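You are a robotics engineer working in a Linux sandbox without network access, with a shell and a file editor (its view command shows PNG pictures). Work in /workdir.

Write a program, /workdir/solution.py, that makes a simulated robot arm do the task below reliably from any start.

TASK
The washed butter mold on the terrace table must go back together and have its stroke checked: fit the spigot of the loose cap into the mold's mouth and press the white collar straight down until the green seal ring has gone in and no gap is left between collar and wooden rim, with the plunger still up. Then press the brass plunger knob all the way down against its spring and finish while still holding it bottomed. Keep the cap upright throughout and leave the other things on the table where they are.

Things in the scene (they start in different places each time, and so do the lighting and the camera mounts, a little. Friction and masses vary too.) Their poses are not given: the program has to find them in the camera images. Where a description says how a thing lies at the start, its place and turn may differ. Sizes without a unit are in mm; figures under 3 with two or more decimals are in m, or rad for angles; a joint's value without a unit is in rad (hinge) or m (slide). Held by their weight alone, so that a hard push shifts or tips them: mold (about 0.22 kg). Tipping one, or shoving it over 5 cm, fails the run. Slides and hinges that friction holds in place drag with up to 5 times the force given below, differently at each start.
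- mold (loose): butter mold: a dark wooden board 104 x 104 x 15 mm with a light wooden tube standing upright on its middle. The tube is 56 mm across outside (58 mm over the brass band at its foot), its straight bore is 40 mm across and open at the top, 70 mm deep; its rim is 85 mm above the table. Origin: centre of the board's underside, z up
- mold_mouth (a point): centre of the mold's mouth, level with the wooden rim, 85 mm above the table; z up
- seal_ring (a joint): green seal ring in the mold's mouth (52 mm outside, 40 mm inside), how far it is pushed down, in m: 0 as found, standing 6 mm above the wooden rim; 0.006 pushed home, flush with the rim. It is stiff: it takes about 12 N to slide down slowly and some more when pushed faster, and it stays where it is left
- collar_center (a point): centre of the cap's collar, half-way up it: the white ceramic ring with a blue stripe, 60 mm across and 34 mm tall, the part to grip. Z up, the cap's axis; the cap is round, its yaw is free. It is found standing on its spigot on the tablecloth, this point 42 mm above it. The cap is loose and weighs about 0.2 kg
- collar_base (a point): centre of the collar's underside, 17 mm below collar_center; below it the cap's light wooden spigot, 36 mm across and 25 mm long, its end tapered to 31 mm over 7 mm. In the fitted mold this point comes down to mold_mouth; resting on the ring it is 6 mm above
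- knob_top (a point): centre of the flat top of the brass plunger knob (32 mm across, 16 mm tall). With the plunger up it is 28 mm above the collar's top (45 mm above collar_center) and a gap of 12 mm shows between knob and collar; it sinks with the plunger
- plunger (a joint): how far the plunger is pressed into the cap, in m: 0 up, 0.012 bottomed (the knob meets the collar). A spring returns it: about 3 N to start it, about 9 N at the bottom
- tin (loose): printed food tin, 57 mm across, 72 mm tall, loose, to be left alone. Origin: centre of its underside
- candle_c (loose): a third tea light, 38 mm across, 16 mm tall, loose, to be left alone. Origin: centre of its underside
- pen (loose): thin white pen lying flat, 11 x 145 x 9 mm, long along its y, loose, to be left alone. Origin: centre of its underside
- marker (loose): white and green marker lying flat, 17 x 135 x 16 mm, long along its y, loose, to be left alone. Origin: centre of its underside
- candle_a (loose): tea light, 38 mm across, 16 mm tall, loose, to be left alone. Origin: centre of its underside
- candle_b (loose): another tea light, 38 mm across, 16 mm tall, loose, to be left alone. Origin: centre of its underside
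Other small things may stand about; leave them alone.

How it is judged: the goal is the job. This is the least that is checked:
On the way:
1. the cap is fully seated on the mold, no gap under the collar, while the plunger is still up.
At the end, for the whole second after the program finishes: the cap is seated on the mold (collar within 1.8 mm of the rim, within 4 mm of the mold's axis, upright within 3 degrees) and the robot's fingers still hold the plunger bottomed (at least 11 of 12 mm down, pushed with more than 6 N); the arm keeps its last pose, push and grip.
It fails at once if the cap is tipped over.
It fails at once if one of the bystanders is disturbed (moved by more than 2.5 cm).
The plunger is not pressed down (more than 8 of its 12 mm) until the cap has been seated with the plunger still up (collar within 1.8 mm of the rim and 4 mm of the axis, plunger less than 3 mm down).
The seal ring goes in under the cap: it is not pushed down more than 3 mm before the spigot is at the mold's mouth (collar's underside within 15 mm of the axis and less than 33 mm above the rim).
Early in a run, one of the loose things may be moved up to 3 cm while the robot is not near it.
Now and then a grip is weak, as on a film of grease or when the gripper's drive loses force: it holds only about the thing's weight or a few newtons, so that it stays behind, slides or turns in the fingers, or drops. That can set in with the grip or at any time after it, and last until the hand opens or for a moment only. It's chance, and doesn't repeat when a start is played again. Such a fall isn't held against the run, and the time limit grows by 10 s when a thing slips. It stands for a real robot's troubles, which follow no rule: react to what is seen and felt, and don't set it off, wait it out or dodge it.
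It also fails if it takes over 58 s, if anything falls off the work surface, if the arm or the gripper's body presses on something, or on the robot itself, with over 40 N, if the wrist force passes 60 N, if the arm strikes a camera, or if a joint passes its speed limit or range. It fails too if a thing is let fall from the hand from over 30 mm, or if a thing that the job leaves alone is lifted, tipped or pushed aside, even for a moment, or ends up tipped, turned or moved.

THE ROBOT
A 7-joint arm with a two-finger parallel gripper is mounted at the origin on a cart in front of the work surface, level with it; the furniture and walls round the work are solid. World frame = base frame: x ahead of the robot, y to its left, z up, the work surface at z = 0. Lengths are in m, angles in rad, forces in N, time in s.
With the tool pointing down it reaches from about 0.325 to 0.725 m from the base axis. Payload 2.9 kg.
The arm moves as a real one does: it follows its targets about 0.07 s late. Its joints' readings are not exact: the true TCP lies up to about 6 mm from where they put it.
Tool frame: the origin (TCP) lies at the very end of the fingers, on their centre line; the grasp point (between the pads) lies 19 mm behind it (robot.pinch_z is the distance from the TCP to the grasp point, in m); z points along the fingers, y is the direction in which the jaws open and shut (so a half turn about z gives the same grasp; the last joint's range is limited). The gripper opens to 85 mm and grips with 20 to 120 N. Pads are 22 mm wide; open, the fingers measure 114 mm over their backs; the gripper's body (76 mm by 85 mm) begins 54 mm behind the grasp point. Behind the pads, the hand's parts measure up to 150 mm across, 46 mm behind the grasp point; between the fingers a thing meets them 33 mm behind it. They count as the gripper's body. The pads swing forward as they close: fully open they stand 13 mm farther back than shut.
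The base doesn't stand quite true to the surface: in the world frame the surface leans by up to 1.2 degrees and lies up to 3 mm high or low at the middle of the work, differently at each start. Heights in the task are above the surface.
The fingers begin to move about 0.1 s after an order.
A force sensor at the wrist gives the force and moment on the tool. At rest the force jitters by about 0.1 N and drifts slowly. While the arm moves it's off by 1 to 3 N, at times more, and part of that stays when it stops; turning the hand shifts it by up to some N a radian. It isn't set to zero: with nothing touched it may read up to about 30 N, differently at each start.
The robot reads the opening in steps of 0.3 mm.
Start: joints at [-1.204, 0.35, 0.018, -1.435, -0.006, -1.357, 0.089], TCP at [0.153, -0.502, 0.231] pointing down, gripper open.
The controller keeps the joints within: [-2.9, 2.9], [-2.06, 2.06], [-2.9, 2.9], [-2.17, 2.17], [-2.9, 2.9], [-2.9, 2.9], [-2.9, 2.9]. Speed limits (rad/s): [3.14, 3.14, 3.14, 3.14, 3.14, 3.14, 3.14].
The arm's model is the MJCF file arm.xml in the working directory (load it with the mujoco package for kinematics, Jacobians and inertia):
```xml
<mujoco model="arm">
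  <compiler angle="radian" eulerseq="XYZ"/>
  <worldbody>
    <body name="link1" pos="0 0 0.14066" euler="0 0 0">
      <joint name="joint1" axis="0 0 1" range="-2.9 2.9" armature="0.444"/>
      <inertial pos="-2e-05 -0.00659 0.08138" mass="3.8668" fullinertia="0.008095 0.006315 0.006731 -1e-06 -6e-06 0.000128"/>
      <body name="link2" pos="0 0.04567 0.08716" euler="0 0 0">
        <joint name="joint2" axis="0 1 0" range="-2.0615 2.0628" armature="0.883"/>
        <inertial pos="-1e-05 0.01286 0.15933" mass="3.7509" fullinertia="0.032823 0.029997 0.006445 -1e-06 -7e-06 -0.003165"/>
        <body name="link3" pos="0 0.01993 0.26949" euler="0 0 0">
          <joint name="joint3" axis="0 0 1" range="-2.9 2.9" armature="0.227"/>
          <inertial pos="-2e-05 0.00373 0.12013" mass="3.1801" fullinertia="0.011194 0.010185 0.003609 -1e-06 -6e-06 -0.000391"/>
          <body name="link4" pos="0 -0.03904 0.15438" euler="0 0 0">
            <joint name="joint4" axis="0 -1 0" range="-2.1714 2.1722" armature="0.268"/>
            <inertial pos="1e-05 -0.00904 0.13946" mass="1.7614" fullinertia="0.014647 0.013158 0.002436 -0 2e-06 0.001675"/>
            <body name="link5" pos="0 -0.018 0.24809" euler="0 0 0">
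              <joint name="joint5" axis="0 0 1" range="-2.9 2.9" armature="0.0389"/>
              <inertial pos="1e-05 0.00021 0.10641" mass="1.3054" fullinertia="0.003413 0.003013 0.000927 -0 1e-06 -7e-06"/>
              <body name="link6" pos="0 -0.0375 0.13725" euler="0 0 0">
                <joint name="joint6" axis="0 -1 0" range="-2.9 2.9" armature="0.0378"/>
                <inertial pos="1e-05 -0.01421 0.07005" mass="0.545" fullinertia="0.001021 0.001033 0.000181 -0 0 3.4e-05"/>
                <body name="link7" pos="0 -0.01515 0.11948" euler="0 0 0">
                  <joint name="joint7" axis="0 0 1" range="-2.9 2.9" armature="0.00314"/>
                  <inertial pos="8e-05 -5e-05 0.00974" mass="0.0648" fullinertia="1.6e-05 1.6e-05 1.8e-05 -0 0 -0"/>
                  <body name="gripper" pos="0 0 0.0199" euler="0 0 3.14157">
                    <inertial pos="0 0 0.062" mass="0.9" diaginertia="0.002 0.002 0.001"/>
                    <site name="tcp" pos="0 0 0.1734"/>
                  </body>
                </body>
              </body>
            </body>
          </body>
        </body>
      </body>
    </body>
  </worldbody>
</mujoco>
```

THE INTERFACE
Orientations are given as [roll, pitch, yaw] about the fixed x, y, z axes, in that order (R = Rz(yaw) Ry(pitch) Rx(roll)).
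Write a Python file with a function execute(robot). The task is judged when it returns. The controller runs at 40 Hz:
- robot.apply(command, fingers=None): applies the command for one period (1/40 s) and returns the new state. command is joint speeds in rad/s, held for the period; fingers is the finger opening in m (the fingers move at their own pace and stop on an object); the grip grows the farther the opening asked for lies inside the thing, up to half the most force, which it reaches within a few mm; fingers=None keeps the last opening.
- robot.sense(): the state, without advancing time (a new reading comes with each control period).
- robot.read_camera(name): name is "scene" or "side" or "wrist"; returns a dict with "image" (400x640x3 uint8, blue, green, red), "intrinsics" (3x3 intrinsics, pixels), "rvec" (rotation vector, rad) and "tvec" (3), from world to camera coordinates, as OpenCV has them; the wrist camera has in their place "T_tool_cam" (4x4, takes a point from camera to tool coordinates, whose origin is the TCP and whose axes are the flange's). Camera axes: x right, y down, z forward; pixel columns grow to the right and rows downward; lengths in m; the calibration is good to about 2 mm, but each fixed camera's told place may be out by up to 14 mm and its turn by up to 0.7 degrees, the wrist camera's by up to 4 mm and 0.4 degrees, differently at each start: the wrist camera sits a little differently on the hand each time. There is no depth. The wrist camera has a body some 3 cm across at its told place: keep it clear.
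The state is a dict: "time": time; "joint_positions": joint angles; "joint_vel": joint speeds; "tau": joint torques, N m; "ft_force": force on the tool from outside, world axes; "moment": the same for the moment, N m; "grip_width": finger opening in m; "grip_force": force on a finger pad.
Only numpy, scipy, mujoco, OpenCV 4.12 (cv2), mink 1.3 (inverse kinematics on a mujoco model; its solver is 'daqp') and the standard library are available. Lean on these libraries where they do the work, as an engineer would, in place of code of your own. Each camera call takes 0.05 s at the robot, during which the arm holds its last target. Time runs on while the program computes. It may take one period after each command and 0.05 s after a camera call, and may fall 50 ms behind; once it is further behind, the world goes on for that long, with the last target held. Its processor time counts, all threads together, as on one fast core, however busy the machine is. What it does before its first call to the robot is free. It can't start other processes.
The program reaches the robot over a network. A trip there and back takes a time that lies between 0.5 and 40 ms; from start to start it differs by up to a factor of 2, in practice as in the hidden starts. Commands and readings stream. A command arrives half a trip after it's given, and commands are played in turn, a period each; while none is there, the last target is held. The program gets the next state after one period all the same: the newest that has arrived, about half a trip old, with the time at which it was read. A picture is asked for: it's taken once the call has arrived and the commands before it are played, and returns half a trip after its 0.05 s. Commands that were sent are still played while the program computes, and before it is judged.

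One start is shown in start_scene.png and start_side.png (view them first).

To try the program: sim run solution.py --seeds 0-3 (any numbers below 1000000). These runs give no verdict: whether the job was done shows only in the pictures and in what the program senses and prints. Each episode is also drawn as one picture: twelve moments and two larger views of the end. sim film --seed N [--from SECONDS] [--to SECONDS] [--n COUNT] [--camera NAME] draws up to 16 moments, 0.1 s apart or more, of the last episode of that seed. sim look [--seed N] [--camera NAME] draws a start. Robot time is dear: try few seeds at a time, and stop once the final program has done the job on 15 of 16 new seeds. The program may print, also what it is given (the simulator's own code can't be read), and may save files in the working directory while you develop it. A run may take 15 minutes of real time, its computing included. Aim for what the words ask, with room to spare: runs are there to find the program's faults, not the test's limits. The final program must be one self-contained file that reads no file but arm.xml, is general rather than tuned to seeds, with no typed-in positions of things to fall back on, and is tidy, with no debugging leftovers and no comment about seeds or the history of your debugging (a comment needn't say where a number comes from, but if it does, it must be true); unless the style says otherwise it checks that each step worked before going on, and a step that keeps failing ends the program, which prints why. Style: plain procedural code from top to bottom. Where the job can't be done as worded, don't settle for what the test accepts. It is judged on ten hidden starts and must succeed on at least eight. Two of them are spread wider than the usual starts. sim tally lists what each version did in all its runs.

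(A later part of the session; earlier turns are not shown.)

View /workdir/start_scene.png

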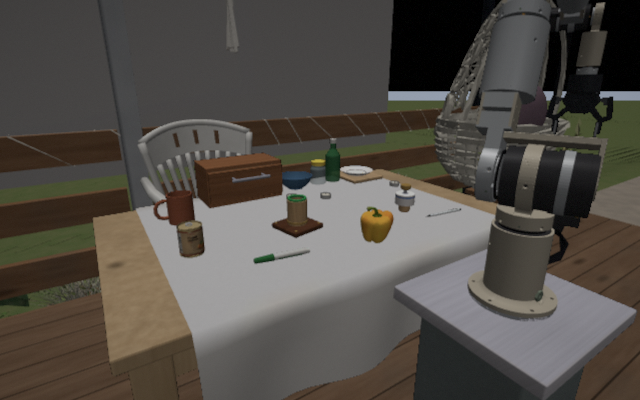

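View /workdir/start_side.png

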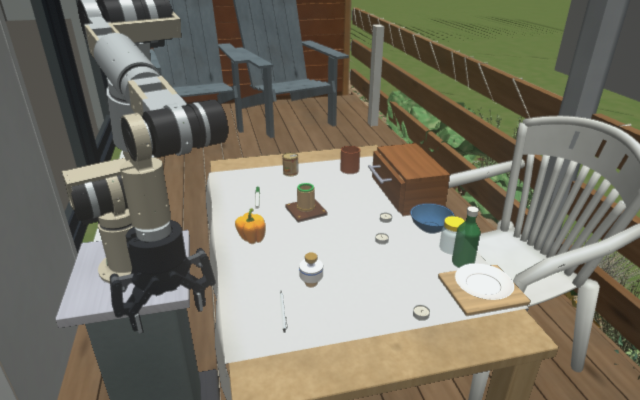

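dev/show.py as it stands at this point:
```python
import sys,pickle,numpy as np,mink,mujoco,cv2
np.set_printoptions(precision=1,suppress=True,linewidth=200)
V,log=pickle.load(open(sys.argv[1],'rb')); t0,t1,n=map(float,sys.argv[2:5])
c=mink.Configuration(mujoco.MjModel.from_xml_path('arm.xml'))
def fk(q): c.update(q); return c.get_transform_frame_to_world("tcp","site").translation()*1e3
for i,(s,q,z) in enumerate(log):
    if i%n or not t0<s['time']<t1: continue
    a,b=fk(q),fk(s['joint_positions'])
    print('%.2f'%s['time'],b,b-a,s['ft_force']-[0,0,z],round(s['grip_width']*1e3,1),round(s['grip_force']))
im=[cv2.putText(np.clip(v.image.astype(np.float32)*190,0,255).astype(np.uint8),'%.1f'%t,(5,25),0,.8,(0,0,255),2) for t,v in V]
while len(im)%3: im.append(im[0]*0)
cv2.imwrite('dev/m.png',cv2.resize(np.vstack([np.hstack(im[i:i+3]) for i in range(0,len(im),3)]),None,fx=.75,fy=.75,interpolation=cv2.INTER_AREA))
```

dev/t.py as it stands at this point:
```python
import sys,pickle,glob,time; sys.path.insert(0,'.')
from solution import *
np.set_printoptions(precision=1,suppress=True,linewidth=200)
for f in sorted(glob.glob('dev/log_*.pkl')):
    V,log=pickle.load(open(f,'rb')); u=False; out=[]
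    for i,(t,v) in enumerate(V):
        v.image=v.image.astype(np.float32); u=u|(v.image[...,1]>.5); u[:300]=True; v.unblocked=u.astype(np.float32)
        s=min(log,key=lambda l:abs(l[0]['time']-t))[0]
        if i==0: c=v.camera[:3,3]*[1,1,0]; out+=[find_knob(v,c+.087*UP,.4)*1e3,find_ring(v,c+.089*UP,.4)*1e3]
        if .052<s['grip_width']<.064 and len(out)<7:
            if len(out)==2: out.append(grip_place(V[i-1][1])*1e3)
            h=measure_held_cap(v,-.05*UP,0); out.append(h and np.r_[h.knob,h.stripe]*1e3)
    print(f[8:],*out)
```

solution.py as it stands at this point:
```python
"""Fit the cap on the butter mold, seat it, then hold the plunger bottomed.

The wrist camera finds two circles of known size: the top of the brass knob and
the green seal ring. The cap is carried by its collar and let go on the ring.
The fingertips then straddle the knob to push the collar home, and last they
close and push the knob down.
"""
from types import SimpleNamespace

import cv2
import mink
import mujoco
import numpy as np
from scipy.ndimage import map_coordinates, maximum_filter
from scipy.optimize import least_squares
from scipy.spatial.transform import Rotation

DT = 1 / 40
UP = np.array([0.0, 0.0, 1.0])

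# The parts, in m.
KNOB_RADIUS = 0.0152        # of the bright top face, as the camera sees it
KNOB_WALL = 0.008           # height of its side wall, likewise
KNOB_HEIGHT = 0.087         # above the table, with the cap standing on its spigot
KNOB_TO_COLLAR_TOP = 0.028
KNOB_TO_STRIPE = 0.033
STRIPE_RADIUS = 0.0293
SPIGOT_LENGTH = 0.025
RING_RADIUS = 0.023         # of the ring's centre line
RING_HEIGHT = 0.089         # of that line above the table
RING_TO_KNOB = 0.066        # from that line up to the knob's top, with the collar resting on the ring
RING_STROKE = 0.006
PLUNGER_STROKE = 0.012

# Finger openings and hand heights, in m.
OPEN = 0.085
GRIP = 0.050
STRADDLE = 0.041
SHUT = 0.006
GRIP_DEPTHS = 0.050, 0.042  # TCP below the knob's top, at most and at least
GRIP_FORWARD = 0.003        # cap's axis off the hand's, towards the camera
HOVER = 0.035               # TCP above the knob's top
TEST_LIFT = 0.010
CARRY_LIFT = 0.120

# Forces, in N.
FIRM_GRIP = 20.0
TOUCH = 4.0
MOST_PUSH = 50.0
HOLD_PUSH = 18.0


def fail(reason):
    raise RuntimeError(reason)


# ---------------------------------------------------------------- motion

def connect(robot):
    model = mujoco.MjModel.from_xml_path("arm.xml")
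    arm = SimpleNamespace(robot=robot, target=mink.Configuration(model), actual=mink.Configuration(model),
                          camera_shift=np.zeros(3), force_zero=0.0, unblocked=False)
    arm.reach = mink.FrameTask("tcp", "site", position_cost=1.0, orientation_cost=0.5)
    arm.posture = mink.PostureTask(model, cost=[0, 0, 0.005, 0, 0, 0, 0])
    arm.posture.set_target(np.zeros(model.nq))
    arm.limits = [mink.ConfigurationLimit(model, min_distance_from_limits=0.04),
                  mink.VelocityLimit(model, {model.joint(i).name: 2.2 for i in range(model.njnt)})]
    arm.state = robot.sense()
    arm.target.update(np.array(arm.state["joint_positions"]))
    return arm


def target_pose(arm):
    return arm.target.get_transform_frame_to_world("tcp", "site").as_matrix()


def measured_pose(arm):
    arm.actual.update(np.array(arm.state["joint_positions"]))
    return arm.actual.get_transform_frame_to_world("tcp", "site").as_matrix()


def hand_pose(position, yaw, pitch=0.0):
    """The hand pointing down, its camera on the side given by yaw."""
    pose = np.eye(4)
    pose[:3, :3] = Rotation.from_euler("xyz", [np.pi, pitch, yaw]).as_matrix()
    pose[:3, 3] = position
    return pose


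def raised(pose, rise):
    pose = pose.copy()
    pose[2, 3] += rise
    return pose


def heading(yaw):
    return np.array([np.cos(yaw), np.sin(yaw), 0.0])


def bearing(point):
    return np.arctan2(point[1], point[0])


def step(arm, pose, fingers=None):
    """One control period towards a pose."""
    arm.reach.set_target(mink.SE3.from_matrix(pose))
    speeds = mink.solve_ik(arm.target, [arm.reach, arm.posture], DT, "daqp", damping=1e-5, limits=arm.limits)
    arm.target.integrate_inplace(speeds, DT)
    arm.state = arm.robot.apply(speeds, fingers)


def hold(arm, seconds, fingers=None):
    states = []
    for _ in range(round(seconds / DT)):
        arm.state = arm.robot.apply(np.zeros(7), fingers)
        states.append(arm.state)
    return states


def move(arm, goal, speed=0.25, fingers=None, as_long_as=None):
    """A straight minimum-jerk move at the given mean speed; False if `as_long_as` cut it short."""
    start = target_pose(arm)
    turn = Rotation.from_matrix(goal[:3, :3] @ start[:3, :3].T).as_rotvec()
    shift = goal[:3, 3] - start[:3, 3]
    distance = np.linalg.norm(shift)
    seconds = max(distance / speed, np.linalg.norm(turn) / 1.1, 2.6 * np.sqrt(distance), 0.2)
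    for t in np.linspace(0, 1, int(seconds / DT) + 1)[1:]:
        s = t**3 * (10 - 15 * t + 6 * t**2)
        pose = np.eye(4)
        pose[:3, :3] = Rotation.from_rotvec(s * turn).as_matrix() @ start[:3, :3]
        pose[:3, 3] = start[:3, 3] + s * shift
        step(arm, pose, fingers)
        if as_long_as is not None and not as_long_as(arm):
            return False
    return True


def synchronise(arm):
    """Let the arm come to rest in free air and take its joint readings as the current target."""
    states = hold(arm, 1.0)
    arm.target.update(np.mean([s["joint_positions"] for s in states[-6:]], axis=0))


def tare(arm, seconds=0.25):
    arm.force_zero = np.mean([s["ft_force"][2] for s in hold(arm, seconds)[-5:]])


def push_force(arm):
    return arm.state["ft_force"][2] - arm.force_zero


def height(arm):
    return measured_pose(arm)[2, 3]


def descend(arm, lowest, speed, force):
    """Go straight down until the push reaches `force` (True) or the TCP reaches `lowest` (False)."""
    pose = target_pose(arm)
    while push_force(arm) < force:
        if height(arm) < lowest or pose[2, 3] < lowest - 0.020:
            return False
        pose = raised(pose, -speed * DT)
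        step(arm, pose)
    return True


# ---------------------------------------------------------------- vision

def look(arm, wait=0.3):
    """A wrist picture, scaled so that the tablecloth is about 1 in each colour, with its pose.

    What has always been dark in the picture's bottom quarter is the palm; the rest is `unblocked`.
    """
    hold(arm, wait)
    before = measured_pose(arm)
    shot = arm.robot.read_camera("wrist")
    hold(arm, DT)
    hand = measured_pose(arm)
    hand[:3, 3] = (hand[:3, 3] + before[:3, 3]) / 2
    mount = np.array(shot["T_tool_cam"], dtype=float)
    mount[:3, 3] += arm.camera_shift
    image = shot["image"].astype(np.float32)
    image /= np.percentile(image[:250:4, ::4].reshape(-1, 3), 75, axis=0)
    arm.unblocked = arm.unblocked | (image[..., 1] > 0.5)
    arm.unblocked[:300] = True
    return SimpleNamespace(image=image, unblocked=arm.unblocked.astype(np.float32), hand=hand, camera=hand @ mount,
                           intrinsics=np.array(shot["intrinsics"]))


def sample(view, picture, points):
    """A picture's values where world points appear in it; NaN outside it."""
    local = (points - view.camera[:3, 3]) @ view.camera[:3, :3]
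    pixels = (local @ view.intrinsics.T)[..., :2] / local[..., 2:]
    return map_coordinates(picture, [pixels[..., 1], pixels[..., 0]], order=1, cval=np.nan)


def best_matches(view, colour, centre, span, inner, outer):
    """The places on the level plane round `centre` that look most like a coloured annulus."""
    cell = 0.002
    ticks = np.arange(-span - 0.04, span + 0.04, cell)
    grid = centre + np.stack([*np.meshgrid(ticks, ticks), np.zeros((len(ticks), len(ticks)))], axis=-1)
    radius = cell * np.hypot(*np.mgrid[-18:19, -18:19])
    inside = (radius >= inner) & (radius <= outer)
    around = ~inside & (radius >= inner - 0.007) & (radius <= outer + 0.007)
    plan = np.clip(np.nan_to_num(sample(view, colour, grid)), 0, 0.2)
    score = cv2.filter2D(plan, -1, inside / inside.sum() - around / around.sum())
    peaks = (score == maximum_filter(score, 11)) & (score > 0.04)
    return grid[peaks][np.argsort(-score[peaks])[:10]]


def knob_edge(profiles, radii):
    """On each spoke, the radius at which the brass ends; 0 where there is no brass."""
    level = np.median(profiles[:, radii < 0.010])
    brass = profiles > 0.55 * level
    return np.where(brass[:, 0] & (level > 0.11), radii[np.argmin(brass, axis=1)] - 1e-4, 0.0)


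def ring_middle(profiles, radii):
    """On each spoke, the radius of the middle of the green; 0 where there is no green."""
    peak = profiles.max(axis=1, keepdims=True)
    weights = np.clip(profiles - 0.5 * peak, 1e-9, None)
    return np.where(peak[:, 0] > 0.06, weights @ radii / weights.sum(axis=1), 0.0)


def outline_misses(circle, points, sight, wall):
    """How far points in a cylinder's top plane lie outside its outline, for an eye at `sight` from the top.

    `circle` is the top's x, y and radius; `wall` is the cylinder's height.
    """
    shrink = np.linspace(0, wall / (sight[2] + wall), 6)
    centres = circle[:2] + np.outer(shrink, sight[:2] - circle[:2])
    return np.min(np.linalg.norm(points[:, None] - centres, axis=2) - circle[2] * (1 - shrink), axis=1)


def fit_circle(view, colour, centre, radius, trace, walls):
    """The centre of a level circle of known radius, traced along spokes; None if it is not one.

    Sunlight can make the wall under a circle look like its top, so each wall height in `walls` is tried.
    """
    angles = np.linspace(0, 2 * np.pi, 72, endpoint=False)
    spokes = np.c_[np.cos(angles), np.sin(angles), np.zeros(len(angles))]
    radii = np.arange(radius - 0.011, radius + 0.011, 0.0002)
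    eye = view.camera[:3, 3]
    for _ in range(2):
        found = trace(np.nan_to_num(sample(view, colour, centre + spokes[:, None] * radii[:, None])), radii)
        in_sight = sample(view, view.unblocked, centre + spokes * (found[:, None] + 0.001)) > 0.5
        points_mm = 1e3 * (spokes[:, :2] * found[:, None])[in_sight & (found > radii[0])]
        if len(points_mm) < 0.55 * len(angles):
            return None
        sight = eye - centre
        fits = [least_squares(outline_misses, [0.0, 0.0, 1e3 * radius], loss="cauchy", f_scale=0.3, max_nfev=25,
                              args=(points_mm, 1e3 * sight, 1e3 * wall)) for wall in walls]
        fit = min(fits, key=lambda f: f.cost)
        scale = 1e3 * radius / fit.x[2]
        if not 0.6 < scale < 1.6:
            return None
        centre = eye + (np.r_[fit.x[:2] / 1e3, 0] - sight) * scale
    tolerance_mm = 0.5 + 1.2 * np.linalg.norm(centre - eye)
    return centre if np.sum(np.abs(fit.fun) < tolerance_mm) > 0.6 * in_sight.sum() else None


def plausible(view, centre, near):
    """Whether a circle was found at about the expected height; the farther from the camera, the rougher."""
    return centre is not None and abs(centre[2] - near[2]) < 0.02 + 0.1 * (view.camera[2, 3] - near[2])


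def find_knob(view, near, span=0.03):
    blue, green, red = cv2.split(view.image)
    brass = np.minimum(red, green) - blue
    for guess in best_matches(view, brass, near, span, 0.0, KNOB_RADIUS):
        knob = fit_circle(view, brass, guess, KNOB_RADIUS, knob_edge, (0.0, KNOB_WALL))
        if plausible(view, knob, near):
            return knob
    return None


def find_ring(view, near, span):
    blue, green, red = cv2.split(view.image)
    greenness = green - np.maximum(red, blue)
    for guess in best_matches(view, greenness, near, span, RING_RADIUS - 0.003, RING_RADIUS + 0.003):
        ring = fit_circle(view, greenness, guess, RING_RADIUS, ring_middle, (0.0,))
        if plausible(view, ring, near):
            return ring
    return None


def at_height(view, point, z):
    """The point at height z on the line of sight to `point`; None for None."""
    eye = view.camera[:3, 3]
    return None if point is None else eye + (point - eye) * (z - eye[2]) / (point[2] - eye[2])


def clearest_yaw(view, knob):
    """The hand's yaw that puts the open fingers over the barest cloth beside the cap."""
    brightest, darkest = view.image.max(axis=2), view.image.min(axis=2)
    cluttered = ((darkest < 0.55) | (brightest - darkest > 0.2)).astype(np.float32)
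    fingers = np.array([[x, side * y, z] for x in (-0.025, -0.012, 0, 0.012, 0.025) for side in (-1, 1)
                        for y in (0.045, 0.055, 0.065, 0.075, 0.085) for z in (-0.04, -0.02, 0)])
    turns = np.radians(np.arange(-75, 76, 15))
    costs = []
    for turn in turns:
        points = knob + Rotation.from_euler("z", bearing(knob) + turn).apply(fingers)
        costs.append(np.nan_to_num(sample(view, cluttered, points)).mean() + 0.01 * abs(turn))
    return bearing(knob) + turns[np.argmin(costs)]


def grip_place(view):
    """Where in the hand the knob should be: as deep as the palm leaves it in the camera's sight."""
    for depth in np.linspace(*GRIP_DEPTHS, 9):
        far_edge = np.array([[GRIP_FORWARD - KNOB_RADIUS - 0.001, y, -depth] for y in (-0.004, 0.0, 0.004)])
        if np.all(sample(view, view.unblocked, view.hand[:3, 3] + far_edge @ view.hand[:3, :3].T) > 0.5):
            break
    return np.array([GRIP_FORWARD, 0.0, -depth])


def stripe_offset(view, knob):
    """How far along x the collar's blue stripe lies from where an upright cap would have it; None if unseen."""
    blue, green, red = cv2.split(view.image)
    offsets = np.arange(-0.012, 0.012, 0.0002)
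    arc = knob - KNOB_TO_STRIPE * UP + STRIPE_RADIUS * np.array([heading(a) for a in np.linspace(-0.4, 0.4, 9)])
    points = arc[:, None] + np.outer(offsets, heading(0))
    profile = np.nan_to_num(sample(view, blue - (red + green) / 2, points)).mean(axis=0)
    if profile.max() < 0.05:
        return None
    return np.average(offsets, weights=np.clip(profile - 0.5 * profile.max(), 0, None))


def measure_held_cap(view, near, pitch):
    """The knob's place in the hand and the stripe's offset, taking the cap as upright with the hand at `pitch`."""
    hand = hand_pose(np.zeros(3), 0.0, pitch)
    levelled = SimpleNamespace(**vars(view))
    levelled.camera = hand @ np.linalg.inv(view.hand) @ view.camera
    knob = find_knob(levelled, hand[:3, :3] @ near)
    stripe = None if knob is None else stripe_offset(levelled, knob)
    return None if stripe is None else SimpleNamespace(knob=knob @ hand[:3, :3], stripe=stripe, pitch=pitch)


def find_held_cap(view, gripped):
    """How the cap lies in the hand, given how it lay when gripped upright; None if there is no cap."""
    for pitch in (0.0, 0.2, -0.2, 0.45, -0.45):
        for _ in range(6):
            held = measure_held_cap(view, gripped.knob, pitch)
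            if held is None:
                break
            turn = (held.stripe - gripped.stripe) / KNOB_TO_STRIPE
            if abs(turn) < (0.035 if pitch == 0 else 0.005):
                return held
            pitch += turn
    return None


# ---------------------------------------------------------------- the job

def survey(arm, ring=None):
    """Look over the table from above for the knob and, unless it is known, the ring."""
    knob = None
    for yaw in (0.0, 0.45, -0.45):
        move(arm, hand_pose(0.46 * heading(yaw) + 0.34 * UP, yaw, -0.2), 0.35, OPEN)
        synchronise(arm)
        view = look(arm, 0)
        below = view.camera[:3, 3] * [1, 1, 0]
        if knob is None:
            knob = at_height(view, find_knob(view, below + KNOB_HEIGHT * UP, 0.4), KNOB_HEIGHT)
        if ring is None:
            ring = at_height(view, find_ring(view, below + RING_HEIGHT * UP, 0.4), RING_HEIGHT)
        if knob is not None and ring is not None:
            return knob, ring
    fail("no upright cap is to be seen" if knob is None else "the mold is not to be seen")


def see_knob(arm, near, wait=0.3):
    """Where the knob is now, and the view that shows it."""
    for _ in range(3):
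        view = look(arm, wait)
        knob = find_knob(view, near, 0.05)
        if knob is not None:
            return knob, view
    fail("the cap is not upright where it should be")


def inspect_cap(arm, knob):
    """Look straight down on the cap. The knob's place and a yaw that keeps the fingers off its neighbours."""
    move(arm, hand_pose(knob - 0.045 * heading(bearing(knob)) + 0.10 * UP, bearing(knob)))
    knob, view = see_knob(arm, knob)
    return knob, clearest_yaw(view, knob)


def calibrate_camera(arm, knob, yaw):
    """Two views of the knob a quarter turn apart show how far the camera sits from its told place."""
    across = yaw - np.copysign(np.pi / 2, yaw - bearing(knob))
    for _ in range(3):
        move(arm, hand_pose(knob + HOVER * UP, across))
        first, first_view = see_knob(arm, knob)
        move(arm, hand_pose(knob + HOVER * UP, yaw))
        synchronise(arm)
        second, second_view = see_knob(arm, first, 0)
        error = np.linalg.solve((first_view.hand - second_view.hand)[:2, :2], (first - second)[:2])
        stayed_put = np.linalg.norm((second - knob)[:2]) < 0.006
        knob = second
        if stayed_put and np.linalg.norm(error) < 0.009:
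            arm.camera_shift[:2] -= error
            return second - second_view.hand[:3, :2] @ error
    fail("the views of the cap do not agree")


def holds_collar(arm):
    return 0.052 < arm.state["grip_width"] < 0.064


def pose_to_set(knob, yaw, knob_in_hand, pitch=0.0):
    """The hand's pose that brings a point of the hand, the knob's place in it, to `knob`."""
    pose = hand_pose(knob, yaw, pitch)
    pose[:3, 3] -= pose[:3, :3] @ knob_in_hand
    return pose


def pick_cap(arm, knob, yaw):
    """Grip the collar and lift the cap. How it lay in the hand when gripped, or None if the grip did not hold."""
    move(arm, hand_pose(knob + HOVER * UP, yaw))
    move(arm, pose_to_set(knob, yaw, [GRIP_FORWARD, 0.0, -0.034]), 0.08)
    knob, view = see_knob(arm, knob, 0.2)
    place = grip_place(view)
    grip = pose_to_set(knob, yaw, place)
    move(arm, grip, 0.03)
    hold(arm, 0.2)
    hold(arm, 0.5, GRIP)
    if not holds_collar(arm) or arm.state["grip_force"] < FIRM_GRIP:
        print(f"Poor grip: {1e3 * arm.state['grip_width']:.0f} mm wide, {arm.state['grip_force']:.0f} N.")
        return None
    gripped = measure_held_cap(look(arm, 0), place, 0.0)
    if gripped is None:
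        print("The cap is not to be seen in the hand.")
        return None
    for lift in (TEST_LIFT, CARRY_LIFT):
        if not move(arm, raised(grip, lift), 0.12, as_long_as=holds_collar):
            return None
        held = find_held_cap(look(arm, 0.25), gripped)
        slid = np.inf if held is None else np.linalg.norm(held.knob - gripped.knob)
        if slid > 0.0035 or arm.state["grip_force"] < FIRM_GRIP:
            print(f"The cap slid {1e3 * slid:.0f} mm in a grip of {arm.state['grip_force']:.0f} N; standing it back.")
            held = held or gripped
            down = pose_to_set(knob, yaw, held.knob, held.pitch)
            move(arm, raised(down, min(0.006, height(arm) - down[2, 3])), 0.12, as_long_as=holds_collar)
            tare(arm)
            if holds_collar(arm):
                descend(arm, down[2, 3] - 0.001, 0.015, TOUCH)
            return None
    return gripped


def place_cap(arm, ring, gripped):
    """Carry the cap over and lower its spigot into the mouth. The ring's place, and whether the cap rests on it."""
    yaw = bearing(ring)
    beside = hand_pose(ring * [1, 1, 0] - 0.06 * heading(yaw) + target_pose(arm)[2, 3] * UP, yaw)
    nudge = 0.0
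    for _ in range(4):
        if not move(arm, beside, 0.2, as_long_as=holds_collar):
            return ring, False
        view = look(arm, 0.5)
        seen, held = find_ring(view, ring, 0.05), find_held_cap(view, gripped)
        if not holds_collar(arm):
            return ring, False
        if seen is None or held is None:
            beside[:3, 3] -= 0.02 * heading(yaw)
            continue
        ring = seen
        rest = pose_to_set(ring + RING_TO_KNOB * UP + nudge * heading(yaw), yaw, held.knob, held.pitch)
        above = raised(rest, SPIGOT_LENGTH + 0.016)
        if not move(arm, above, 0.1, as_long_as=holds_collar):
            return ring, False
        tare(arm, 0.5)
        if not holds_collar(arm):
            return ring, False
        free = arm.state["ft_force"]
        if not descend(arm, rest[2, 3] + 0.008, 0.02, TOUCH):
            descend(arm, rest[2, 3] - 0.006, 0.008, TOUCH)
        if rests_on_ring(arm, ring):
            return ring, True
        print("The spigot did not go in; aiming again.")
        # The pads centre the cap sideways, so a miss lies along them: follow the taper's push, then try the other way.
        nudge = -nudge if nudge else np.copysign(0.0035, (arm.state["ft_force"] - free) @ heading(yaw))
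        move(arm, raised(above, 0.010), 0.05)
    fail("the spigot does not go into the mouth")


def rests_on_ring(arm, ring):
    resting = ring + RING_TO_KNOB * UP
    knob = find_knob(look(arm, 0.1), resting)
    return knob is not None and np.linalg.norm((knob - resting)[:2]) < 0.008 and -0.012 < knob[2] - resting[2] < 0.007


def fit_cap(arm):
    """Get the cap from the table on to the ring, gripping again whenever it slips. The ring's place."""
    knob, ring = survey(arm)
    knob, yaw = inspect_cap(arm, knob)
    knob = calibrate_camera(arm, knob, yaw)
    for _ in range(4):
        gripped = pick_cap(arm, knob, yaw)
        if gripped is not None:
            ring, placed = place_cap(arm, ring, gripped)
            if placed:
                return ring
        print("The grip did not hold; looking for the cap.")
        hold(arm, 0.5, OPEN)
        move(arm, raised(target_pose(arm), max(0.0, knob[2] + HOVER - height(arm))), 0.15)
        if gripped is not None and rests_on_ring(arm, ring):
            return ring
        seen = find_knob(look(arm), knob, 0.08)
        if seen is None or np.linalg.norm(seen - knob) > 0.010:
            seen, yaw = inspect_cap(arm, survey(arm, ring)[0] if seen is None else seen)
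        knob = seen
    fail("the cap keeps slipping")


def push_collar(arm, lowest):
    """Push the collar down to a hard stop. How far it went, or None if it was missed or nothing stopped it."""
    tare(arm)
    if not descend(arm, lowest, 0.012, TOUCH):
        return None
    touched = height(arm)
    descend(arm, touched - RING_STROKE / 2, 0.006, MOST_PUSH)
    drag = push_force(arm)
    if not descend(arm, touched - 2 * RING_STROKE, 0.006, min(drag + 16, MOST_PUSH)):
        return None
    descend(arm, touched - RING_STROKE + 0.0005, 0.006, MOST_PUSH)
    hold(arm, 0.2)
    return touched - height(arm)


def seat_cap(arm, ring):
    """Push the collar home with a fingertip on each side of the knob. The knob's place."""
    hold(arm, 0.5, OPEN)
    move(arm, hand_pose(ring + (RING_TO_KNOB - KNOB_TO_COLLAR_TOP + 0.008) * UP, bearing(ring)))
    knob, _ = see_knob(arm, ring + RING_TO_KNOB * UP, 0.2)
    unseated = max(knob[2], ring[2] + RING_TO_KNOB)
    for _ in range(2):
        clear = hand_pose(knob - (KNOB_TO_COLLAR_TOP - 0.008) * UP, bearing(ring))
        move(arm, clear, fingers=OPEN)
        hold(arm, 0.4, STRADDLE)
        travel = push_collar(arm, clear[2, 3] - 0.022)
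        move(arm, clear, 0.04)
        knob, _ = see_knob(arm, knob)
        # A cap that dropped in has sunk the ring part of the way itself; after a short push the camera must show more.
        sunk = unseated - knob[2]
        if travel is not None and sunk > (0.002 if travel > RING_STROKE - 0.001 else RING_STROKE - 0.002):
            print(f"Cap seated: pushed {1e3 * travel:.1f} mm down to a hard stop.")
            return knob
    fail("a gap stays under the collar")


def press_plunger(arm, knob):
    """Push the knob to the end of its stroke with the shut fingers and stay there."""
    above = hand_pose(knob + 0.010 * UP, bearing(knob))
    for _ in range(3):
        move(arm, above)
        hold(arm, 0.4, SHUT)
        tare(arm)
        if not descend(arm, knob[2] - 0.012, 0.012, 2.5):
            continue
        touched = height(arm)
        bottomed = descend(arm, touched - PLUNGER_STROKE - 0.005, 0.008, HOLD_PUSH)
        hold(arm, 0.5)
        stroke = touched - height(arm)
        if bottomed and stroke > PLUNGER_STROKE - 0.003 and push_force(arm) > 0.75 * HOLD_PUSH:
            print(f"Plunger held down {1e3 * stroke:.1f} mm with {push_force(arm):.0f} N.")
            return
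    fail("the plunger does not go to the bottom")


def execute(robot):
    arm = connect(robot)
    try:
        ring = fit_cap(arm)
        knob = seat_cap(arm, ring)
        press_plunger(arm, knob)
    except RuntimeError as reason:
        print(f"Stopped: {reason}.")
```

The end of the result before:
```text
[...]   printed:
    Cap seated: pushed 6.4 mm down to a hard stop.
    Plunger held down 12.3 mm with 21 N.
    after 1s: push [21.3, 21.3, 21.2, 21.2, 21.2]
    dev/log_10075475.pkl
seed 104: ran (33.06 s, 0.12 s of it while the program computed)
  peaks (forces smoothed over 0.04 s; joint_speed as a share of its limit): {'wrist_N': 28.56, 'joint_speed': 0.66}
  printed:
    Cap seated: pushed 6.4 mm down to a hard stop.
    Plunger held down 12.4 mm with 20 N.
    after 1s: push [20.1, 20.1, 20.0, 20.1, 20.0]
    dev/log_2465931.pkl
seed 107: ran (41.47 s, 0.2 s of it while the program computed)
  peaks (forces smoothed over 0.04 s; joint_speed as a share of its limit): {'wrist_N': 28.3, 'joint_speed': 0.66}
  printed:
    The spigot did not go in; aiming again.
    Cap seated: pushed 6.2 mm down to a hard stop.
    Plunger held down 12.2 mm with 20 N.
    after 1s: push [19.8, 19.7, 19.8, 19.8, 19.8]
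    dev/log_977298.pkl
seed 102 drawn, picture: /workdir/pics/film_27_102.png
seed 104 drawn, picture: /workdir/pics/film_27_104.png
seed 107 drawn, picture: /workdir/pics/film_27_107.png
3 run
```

```bash
cd /workdir; cat > dev/t3.py <<'E'
import sys,pickle,glob,time; sys.path.insert(0,'.')
import solution as S
from solution import *
np.set_printoptions(precision=1,suppress=True,linewidth=200)
V,log=pickle.load(open(sys.argv[1],'rb')); out=[]; g=None
for t,v in V: v.image=v.image.astype(np.float32)
v=V[0][1];c=v.camera[:3,3]*[1,1,0]; knob=at_height(v,find_knob(v,c+.087*UP,.4),.087); ring=find_ring(v,c+.089*UP,.4)
fc=S.fit_circle
for t,v in V[1:]:
    s=min(log,key=lambda l:abs(l[0]['time']-t))[0]
    held=.052<s['grip_width']<.064; r=find_ring(v,ring,.05); txt=[round(t,1),'ring',None if r is None else r*1e3]
    for w in (0,.008):
        S.fit_circle=lambda *a: fc(*a[:-1],(w,))
        if held: h=measure_held_cap(v,np.array([.003,0,-.047]),0); txt+=[w,h and np.r_[h.knob,h.stripe]*1e3]
        else: k=find_knob(v,knob,.05); k=find_knob(v,ring+.066*UP) if k is None else k; txt+=[w,None if k is None else k*1e3]
    S.fit_circle=fc
    if held:
        g=g or measure_held_cap(v,np.array([.003,0,-.047]),0); h=find_held_cap(v,g); txt+=['=>',h and h.knob*1e3,h and round(np.degrees(h.pitch),1)]
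        out.append(cv2.resize(np.clip(v.image[60:380,190:420]*200,0,255).astype(np.uint8),None,fx=2,fy=2))
    print(*txt)
while len(out)%4: out.append(out[0]*0)
cv2.imwrite('dev/m2.png',np.vstack([np.hstack(out[i:i+4]) for i in range(0,len(out),4)]))
E
python dev/t3.py dev/log_977298.pkl; python dev/show.py dev/log_977298.pkl 22.5 25 3
```

View /workdir/dev/m2.png

```text
4.9 ring None 0 [427.5 168.5  76.6] 0.008 [427.1 168.4  74.7]
6.7 ring None 0 [429.2 147.2  82.3] 0.008 [428.7 149.2  77.8]
9.2 ring None 0 [431.8 147.8  84.4] 0.008 [427.9 145.6  76.9]
11.0 ring None 0 [429.3 146.6  83.8] 0.008 [428.4 151.1  75.9]
13.6 ring None 0 [431.9 147.5  84.4] 0.008 [428.2 146.7  77.5]
14.9 ring None 0 [433.8 146.4  85.3] 0.008 [429.3 145.4  80.1]
16.0 ring None 0 [  7.6   2.5 -51.   -1.1] 0.008 [  2.6   1.8 -45.8   2.4] => [  2.9   1.8 -48.5] 9.9
16.6 ring None 0 [  7.8   2.5 -51.2  -1.4] 0.008 [  2.8   1.8 -46.1   2.2] => [  7.5   2.5 -50.9] 0.0
17.8 ring None 0 [  8.2   2.5 -51.7  -1.6] 0.008 [  3.5   1.9 -46.8   1.7] => [  8.2   2.5 -51.7] 0.0
20.2 ring [ 537.4 -235.    86.3] 0 [  7.1   2.3 -50.4  -0.8] 0.008 [  3.6   1.9 -46.7   1.6] => [  7.1   2.4 -50.4] 0.0
22.7 ring None 0 [  7.1   2.4 -50.5  -0.9] 0.008 [  4.2   2.  -47.4   1.2] => [  3.1   1.8 -48.7] 10.2
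24.6 ring [ 537.4 -235.    86.3] 0 [  7.2   2.4 -50.6  -1. ] 0.008 [  3.9   2.  -47.1   1.4] => [  7.2   2.4 -50.5] 0.0
28.7 ring None 0 [  8.1   2.4 -51.   -1.6] 0.008 [  4.7   2.  -47.4   0.9] => [  3.7   1.8 -48.1] 7.6
29.9 ring None 0 [ 540.8 -236.2  152.4] 0.008 [ 537.2 -233.9  146.8]
34.7 ring None 0 [ 541.  -235.9  147. ] 0.008 [ 536.8 -233.3  140.6]
22.53 [ 538.3 -233.3  124.2] [ 0.7 -0.5  1.4] [-1.5  4.8  7.6] 57.8 65
22.68 [ 538.4 -233.4  124.1] [ 0.8 -0.6  1.3] [-2.1  5.5  8.5] 57.8 65
22.76 [ 538.5 -233.4  124.1] [ 0.8 -0.6  0.9] [-2.   5.4  8.3] 57.8 65
22.83 [ 538.5 -233.4  124.1] [ 0.8 -0.6 -1.7] [-2.   5.3  8.4] 57.8 65
22.91 [ 538.1 -233.3  124.1] [ 0.5 -0.5 -6.8] [-0.1  4.8  7.4] 57.8 65
22.98 [ 537.3 -232.9  124.7] [ -0.3  -0.1 -13.1] [ 1.2  4.2 -0.4] 57.8 64
23.06 [ 534.  -232.2  129.2] [ -3.6   0.6 -15.7] [-0.7  2.8 -1.6] 57.8 64
23.13 [ 535.8 -232.4  138.5] [ -1.9   0.4 -12.4] [-0.1  4.1 -0.1] 57.8 64
23.21 [ 536.8 -232.9  146.6] [-0.8 -0.1 -7.7] [0.8 3.9 0.4] 57.8 64
23.28 [ 537.3 -233.2  151.7] [-0.4 -0.4 -3.6] [0.5 4.  0.8] 57.8 64
23.36 [ 537.5 -233.2  153.7] [ 0.1 -0.5 -1.6] [0.2 3.6 0.4] 57.8 64
23.43 [ 537.1 -233.1  154.1] [ 2.5 -1.7 -1.2] [ 0.3  3.8 -0.6] 57.8 64
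23.51 [ 536.2 -232.9  155.7] [ 8.5 -4.5  0.7] [ 0.9  3.8 -0.4] 57.8 64
23.58 [ 530.8 -230.9  157. ] [13.7 -7.4  2.2] [1.8 3.7 0.9] 57.8 64
23.66 [ 519.2 -227.   156.3] [14.3 -8.9  1.8] [-0.1  2.2 -0.1] 57.8 64
23.73 [ 506.9 -220.9  155.6] [13.3 -7.9  1.3] [ 0.5  3.6 -0.5] 57.8 64
23.81 [ 495.3 -215.2  155.1] [10.  -6.   1.1] [-0.3  3.9 -0.1] 57.8 64
23.88 [ 486.7 -210.9  154.8] [ 5.5 -3.6  0.8] [-0.7  4.1 -0.1] 57.8 64
23.96 [ 482.2 -208.7  154.5] [ 1.7 -1.6  0.6] [ 0.2  4.1 -0.3] 57.8 64
24.03 [ 481.  -208.   154.2] [ 0.6 -0.9  0.3] [ 0.5  3.7 -0.2] 57.8 64
24.11 [ 480.9 -207.8  154.1] [ 0.4 -0.7  0.2] [ 0.2  3.6 -0.2] 57.8 64
24.18 [ 480.9 -207.7  154.1] [ 0.4 -0.6  0.1] [ 0.4  3.7 -0.4] 57.8 64
24.26 [ 480.9 -207.6  154. ] [ 0.4 -0.5  0.1] [ 0.2  3.6 -0.3] 57.8 64
24.33 [ 480.9 -207.5  154. ] [ 0.4 -0.4  0.1] [ 0.3  3.7 -0.2] 57.8 64
24.41 [ 480.9 -207.5  154. ] [ 0.4 -0.4  0.1] [ 0.4  3.8 -0.3] 57.8 64
24.55 [ 480.8 -207.4  153.9] [ 0.4 -0.4  0. ] [ 0.3  3.6 -0.3] 57.8 64
24.62 [ 480.8 -207.4  153.9] [-0.4  0.   0.1] [ 0.3  3.6 -0.4] 57.8 64
24.70 [ 480.8 -207.4  153.9] [-4.7  1.9  0.8] [ 0.2  3.7 -0.3] 57.8 64
24.77 [ 482.6 -208.   153.6] [-11.5   5.2   1.9] [-1.8  4.  -0.2] 57.8 64
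24.85 [ 491.2 -210.9  152.2] [-14.3   7.5   2.3] [-1.3  3.6  0.3] 57.8 64
24.93 [ 503.6 -215.2  150.4] [-13.8   8.5   2.4] [-0.1  4.4  1.1] 57.8 64
```

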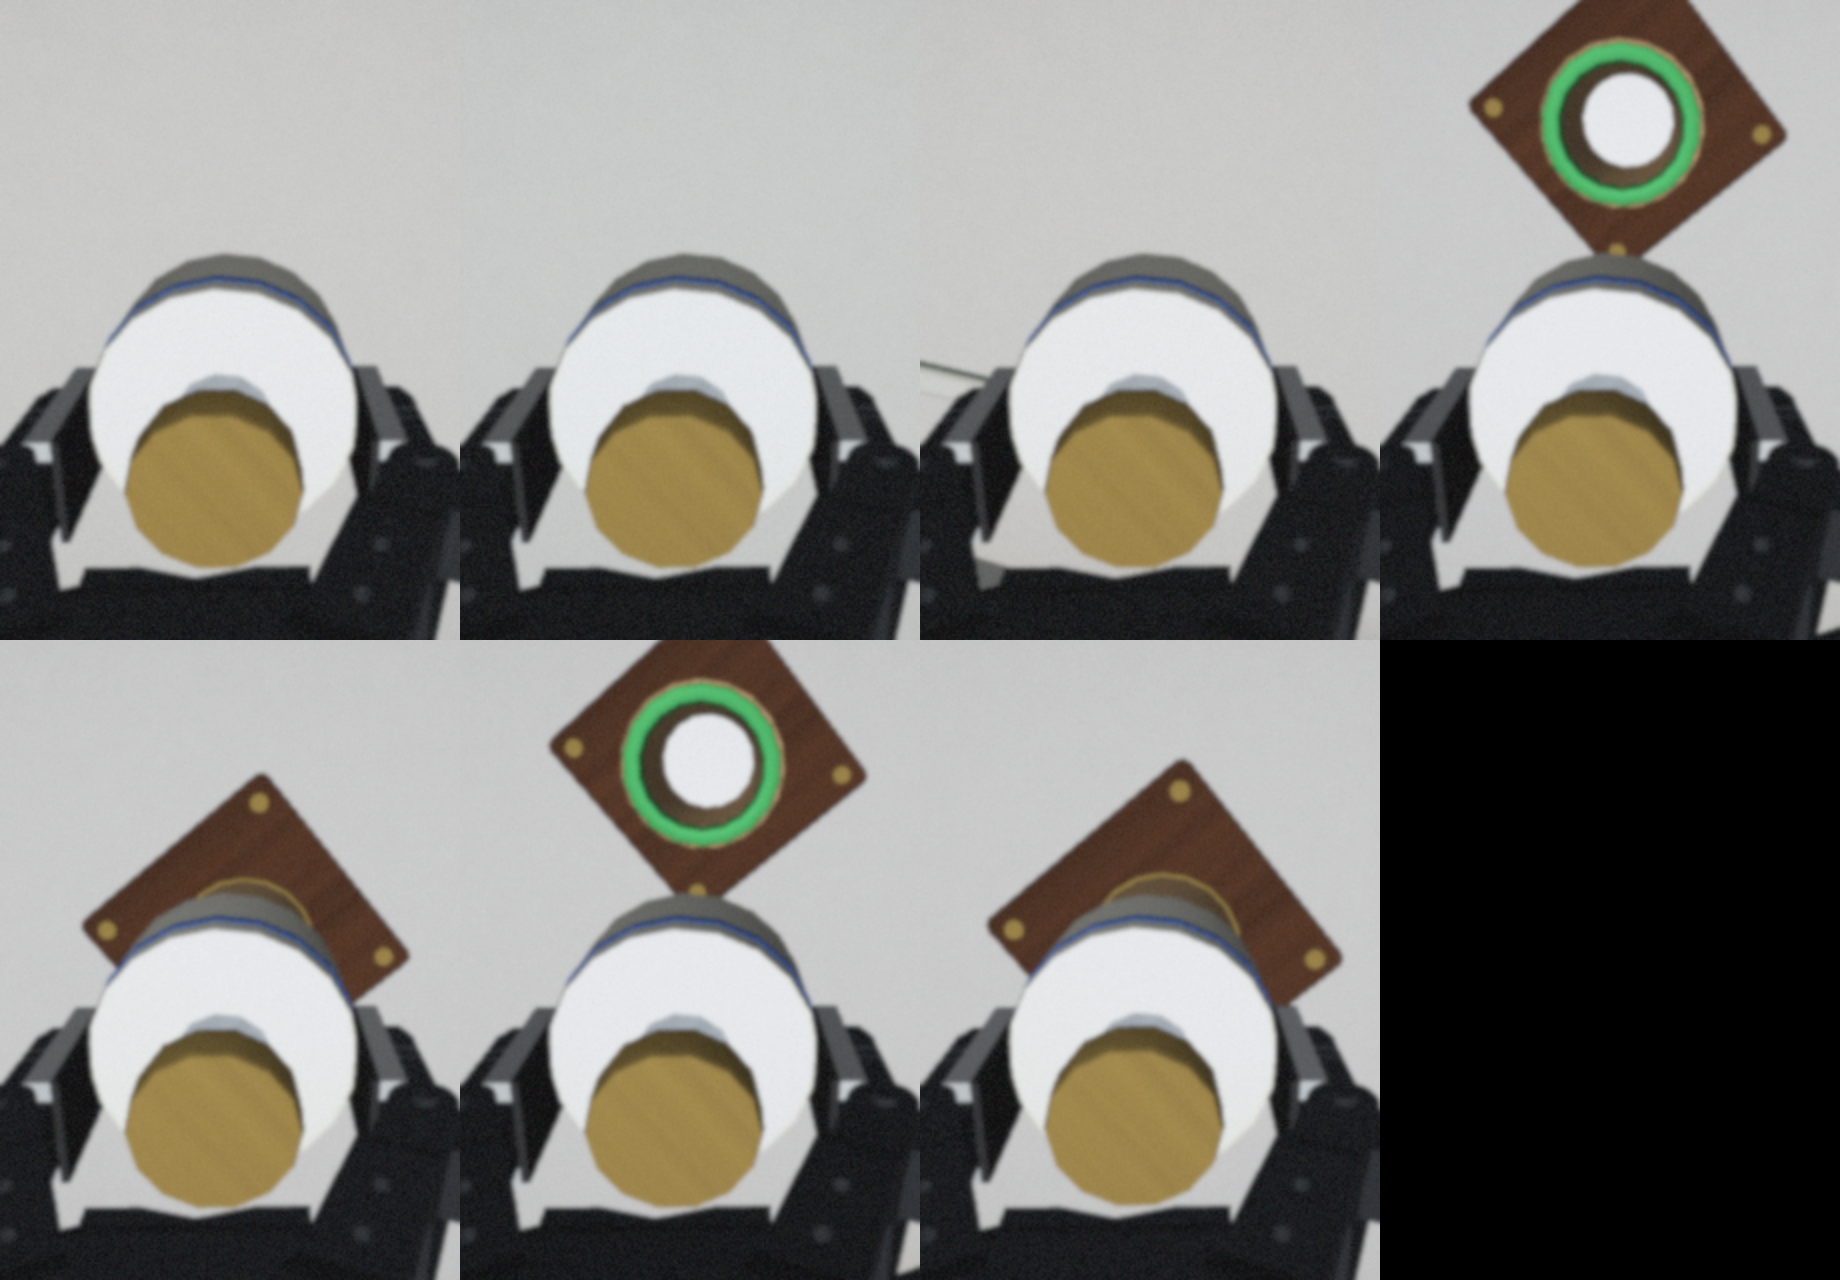

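```bash
cd /workdir; cp solution.py dev/v2.py; python - <<'E'
s=open('solution.py').read()
def rep(a,b):
    global s
    assert s.count(a)==1,a
    s=s.replace(a,b)
def between(a,b,new):
    global s
    i=s.index(a); j=s.index(b,i); s=s[:i]+new+s[j:]
between("def knob_edge","def outline_misses",'''def brassiness(pixels):
    return np.minimum(pixels[..., 1], pixels[..., 2]) - pixels[..., 0]


def greenness(pixels):
    return pixels[..., 1] - np.maximum(pixels[..., 0], pixels[..., 2])


def knob_outline(profiles, radii, blur):
    """On each spoke, the radius at which the brass ends, be it lit or shaded; 0 where there is no brass."""
    core = radii < 0.010
    if np.median(brassiness(profiles[:, core])) < 0.11:
        return np.zeros(len(profiles))
    tint = brassiness(profiles) / (profiles[..., 1] + 0.03)
    brass = tint > 0.45 * np.median(tint[:, core])
    # The edge lies where the colour is half-way from that just inside to that just outside.
    reach = int(blur / SPOKE_STEP)
    across = np.clip(np.argmin(brass, axis=1)[:, None] + np.arange(-reach, reach + 1), 0, len(radii) - 1)
    colours = np.take_along_axis(profiles, across[..., None], axis=1)
    contrast = colours[:, :1] - colours[:, -1:]
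    inside = np.sum((colours - colours[:, -1:]) * contrast, axis=2) / (np.sum(contrast**2, axis=2) + 1e-6)
    return np.where(brass[:, 0], radii[across[:, 0]] + SPOKE_STEP * (np.clip(inside, 0, 1).sum(axis=1) - 0.5), 0.0)


def ring_middle(profiles, radii, blur):
    """On each spoke, the radius of the middle of the green; 0 where there is no green."""
    green = uniform_filter1d(greenness(profiles), int(blur / SPOKE_STEP / 2) * 2 + 1, axis=1)
    peak = green.max(axis=1, keepdims=True)
    weights = np.clip(green - 0.5 * peak, 1e-9, None)
    return np.where(peak[:, 0] > 0.06, weights @ radii / weights.sum(axis=1), 0.0)


''')
rep("map_coordinates, maximum_filter","map_coordinates, maximum_filter, uniform_filter1d")
between("def fit_circle","def plausible",'''def fit_cylinder(view, centre, radius, wall, trace):
    """The centre of the top of an upright cylinder of known size, traced along spokes; None if it is not one."""
    angles = np.linspace(0, 2 * np.pi, 72, endpoint=False)
    spokes = np.c_[np.cos(angles), np.sin(angles), np.zeros(len(angles))]
    radii = np.arange(radius - 0.011, radius + 0.012, SPOKE_STEP)
    eye = view.camera[:3, 3]
    for _ in range(2):
        sight = eye - centre
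        pixel = np.linalg.norm(sight) / view.intrinsics[0, 0]
        points = centre + spokes[:, None] * radii[:, None]
        profiles = np.nan_to_num(np.dstack([sample(view, view.image[..., c], points) for c in range(3)]))
        found = trace(profiles, radii, 3 * pixel)
        in_sight = sample(view, view.unblocked, centre + spokes * (found[:, None] + 0.001)) > 0.5
        outline = (spokes[:, :2] * found[:, None])[in_sight & (found > radii[0])]
        if len(outline) < 0.55 * len(angles):
            return None
        fit = least_squares(outline_misses, [0.0, 0.0, 1e3 * radius], loss="cauchy", f_scale=0.4, max_nfev=25,
                            args=(1e3 * outline, 1e3 * sight, 1e3 * wall))
        scale = 1e3 * radius / fit.x[2]
        if not 0.6 < scale < 1.6:
            return None
        centre = eye + (np.r_[fit.x[:2] / 1e3, 0] - sight) * scale
    on_outline = np.abs(fit.fun) / 1e3 < 0.0006 + 0.4 * pixel
    return centre if on_outline.sum() > 0.65 * in_sight.sum() else None


''')
between("def find_knob","def at_height",'''def find_knob(view, near, span=0.03):
    for guess in best_matches(view, brassiness(view.image), near, span, 0.0, KNOB_RADIUS):
        knob = fit_cylinder(view, guess, KNOB_RADIUS, KNOB_WALL, knob_outline)
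        if plausible(view, knob, near):
            return knob
    return None


def find_ring(view, near, span):
    for guess in best_matches(view, greenness(view.image), near, span, RING_RADIUS - 0.003, RING_RADIUS + 0.003):
        ring = fit_cylinder(view, guess, RING_RADIUS, 0.0, ring_middle)
        if plausible(view, ring, near):
            return ring
    return None


''')
rep("UP = np.array([0.0, 0.0, 1.0])\n","UP = np.array([0.0, 0.0, 1.0])\nSPOKE_STEP = 0.0002         # m between the samples along a line across an edge\n")
rep("0.02 + 0.1 *","0.02 + 0.12 *")
open('solution.py','w').write(s)
E
cat > dev/cal.py <<'E'
import sys,pickle,glob,time; sys.path.insert(0,'.')
import solution as S
from solution import *
np.set_printoptions(precision=1,suppress=True,linewidth=220)
D=[]
for f in sorted(glob.glob('dev/log_*.pkl')):
    if '9291916' in f: continue
    V,log=pickle.load(open(f,'rb')); u=False
    M=np.linalg.inv(V[-1][1].hand)@V[-1][1].camera; vs=[]
    for i,(t,v) in enumerate(V):
        v.image=v.image.astype(np.float32); u=u|(v.image[...,1]>.5); u[:300]=True; v.unblocked=u.astype(np.float32); v.camera=v.hand@M
        s=min(log,key=lambda l:abs(l[0]['time']-t))[0]; vs.append(v)
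        if s['grip_width']<.064: break
    hov=[v for v in vs[2:] if v.hand[2,3]>.1]
    if '2681386' in f: hov=hov[:2]
    D.append((f,[vs[0],vs[1],hov[-2],hov[-1],vs[-2] if '2681386' not in f else vs[-1],vs[-1]]))
def run(R,h,verbose=False):
    S.KNOB_RADIUS=R; S.KNOB_WALL=h; E=[]
    for f,vs in D:
        k0=vs[3].hand[:3,3]-.035*UP; ks=[find_knob(v,k0,.05) for v in (vs if verbose else vs[1:])]
        ks=np.array([np.full(3,np.nan) if k is None else k for k in ks])*1e3
        if verbose: print(f[8:15],ks[3],'dz',ks[:,2]-ks[3,2],'dxy',(ks[2]-ks[3])[:2],(ks[4]-ks[3])[:2]@vs[3].hand[:2,:2],'stripe',round(1e3*measure_held_cap(vs[-1],-.048*UP,0).stripe,1)); ks=ks[1:]
        E.append(np.r_[ks[:,2]-ks[2,2],(ks[3]-ks[2])[:2]@vs[3].hand[:2,:2]])
    print(R,h,np.nanmean(E,0),np.nanstd(E,0),np.isnan(E).sum())
if len(sys.argv)>1: run(S.KNOB_RADIUS,S.KNOB_WALL,True)
else:
  for R in (.0152,.0155,.0158):
    for h in (.008,.010,.012): run(R,h)
E
python dev/cal.py; python dev/cal.py v
```

```text
0.0152 0.008 [ 1.9  0.   0.  -0.9 -1.4  0.8  0.7] [0.8 0.4 0.  0.5 0.5 0.5 0.3] 0
0.0152 0.01 [ 3.3  0.   0.  -0.6 -0.9  0.5  0.6] [0.7 0.3 0.  0.5 0.4 0.5 0.2] 0
0.0152 0.012 [ 4.6  0.1  0.  -0.4 -0.3  0.   0.5] [0.7 0.4 0.  0.6 0.8 0.7 0.3] 0
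0.0155 0.008 [ 0.6  0.1  0.   0.4 -0.   0.9  0.6] [0.7 0.4 0.  0.6 0.5 0.6 0.2] 0
0.0155 0.01 [1.8 0.1 0.  0.6 0.4 0.4 0.5] [0.7 0.3 0.  0.4 0.4 0.5 0.2] 0
0.0155 0.012 [3.3 0.1 0.  1.  1.1 0.1 0.4] [0.8 0.4 0.  0.6 0.7 0.7 0.3] 0
0.0158 0.008 [-1.   0.1  0.   1.7  1.4  0.9  0.6] [0.8 0.4 0.  0.5 0.5 0.6 0.2] 0
0.0158 0.01 [0.4 0.1 0.  2.  2.  0.5 0.5] [0.8 0.3 0.  0.5 0.4 0.5 0.3] 0
0.0158 0.012 [1.8 0.1 0.  2.3 2.7 0.1 0.4] [1.  0.5 0.  0.6 0.7 0.6 0.3] 0
1007547 [413.8  85.7  83.2] dz [ 7.8  2.6 -0.1  0.  -1.2 -1.4] dxy [-4.2 -1.4] [0.6 0.4] stripe -0.8
1300617 [458.8 331.   88.6] dz [15.2  1.8  0.2  0.  -0.2 -0.6] dxy [-0.1 -0.5] [0.9 0.4] stripe -1.4
1339388 [ 638.8 -118.9   93.4] dz [ 5.6  2.3  0.   0.  -1.1 -1.8] dxy [-1.6 -0.9] [0.8 0.4] stripe -0.9
1451282 [ 557.8 -185.4   89.8] dz [ 4.8  3.3  0.9  0.  -1.3 -1.8] dxy [-1.5 -0.5] [0.3 0.8] stripe -0.0
1971086 [ 563.3 -132.2   87.5] dz [ 3.   2.   0.2  0.  -0.4 -0.8] dxy [-1.2 -0.7] [0.7 0.3] stripe -1.1
2465931 [514.9 223.3  89.7] dz [11.3  2.8 -0.   0.  -1.  -1.8] dxy [-0.9 -1.4] [0.5 0.4] stripe -0.6
2681386 [ 506.5 -193.3   89.7] dz [ 3.9  1.5 -0.6  0.  -1.8 -1.8] dxy [-1.6 -0.7] [2.5 1.1] stripe -1.3
3080306 [ 602.9 -210.9   85.7] dz [ 8.9  1.5  0.1  0.  -0.7 -1.7] dxy [-1.1 -0.5] [0.7 0.6] stripe -1.0
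359119. [ 404.6 -109.2   91.5] dz [ 4.   1.3  0.6  0.  -1.2 -1.6] dxy [-1.   0.2] [0.9 0.9] stripe -0.6
4252914 [505.2  94.3  87.3] dz [ 5.   2.2  0.4  0.  -0.5 -1.3] dxy [-0.8 -0.5] [1.2 0.9] stripe -0.3
7647434 [ 531.7 -131.4   93.2] dz [ 0.6  1.4 -0.4  0.  -0.8 -1.1] dxy [-1.  -0.4] [0.8 1.1] stripe -0.7
7848351 [432.7 146.9  85.5] dz [ 4.7  0.7  0.1  0.  -0.  -1. ] dxy [-3.9 -1.5] [0.9 1. ] stripe -1.0
8174720 [413.7  85.7  83.5] dz [ 7.6  2.7 -0.3  0.  -1.5 -2.5] dxy [-4.3 -1.4] [0.8 0.4] stripe -0.9
8537076 [496.4 267.7  94.5] dz [14.6  2.1 -0.2  0.  -1.1 -1.6] dxy [-0.1  0.2] [0.5 0.5] stripe -0.6
977298. [432.6 146.9  85.7] dz [ 4.4  0.4 -0.2  0.  -0.4 -0.8] dxy [-3.9 -1.4] [0.6 0.9] stripe -0.9
0.0152 0.008 [ 1.9  0.   0.  -0.9 -1.4  0.8  0.7] [0.8 0.4 0.  0.5 0.5 0.5 0.3] 0
```

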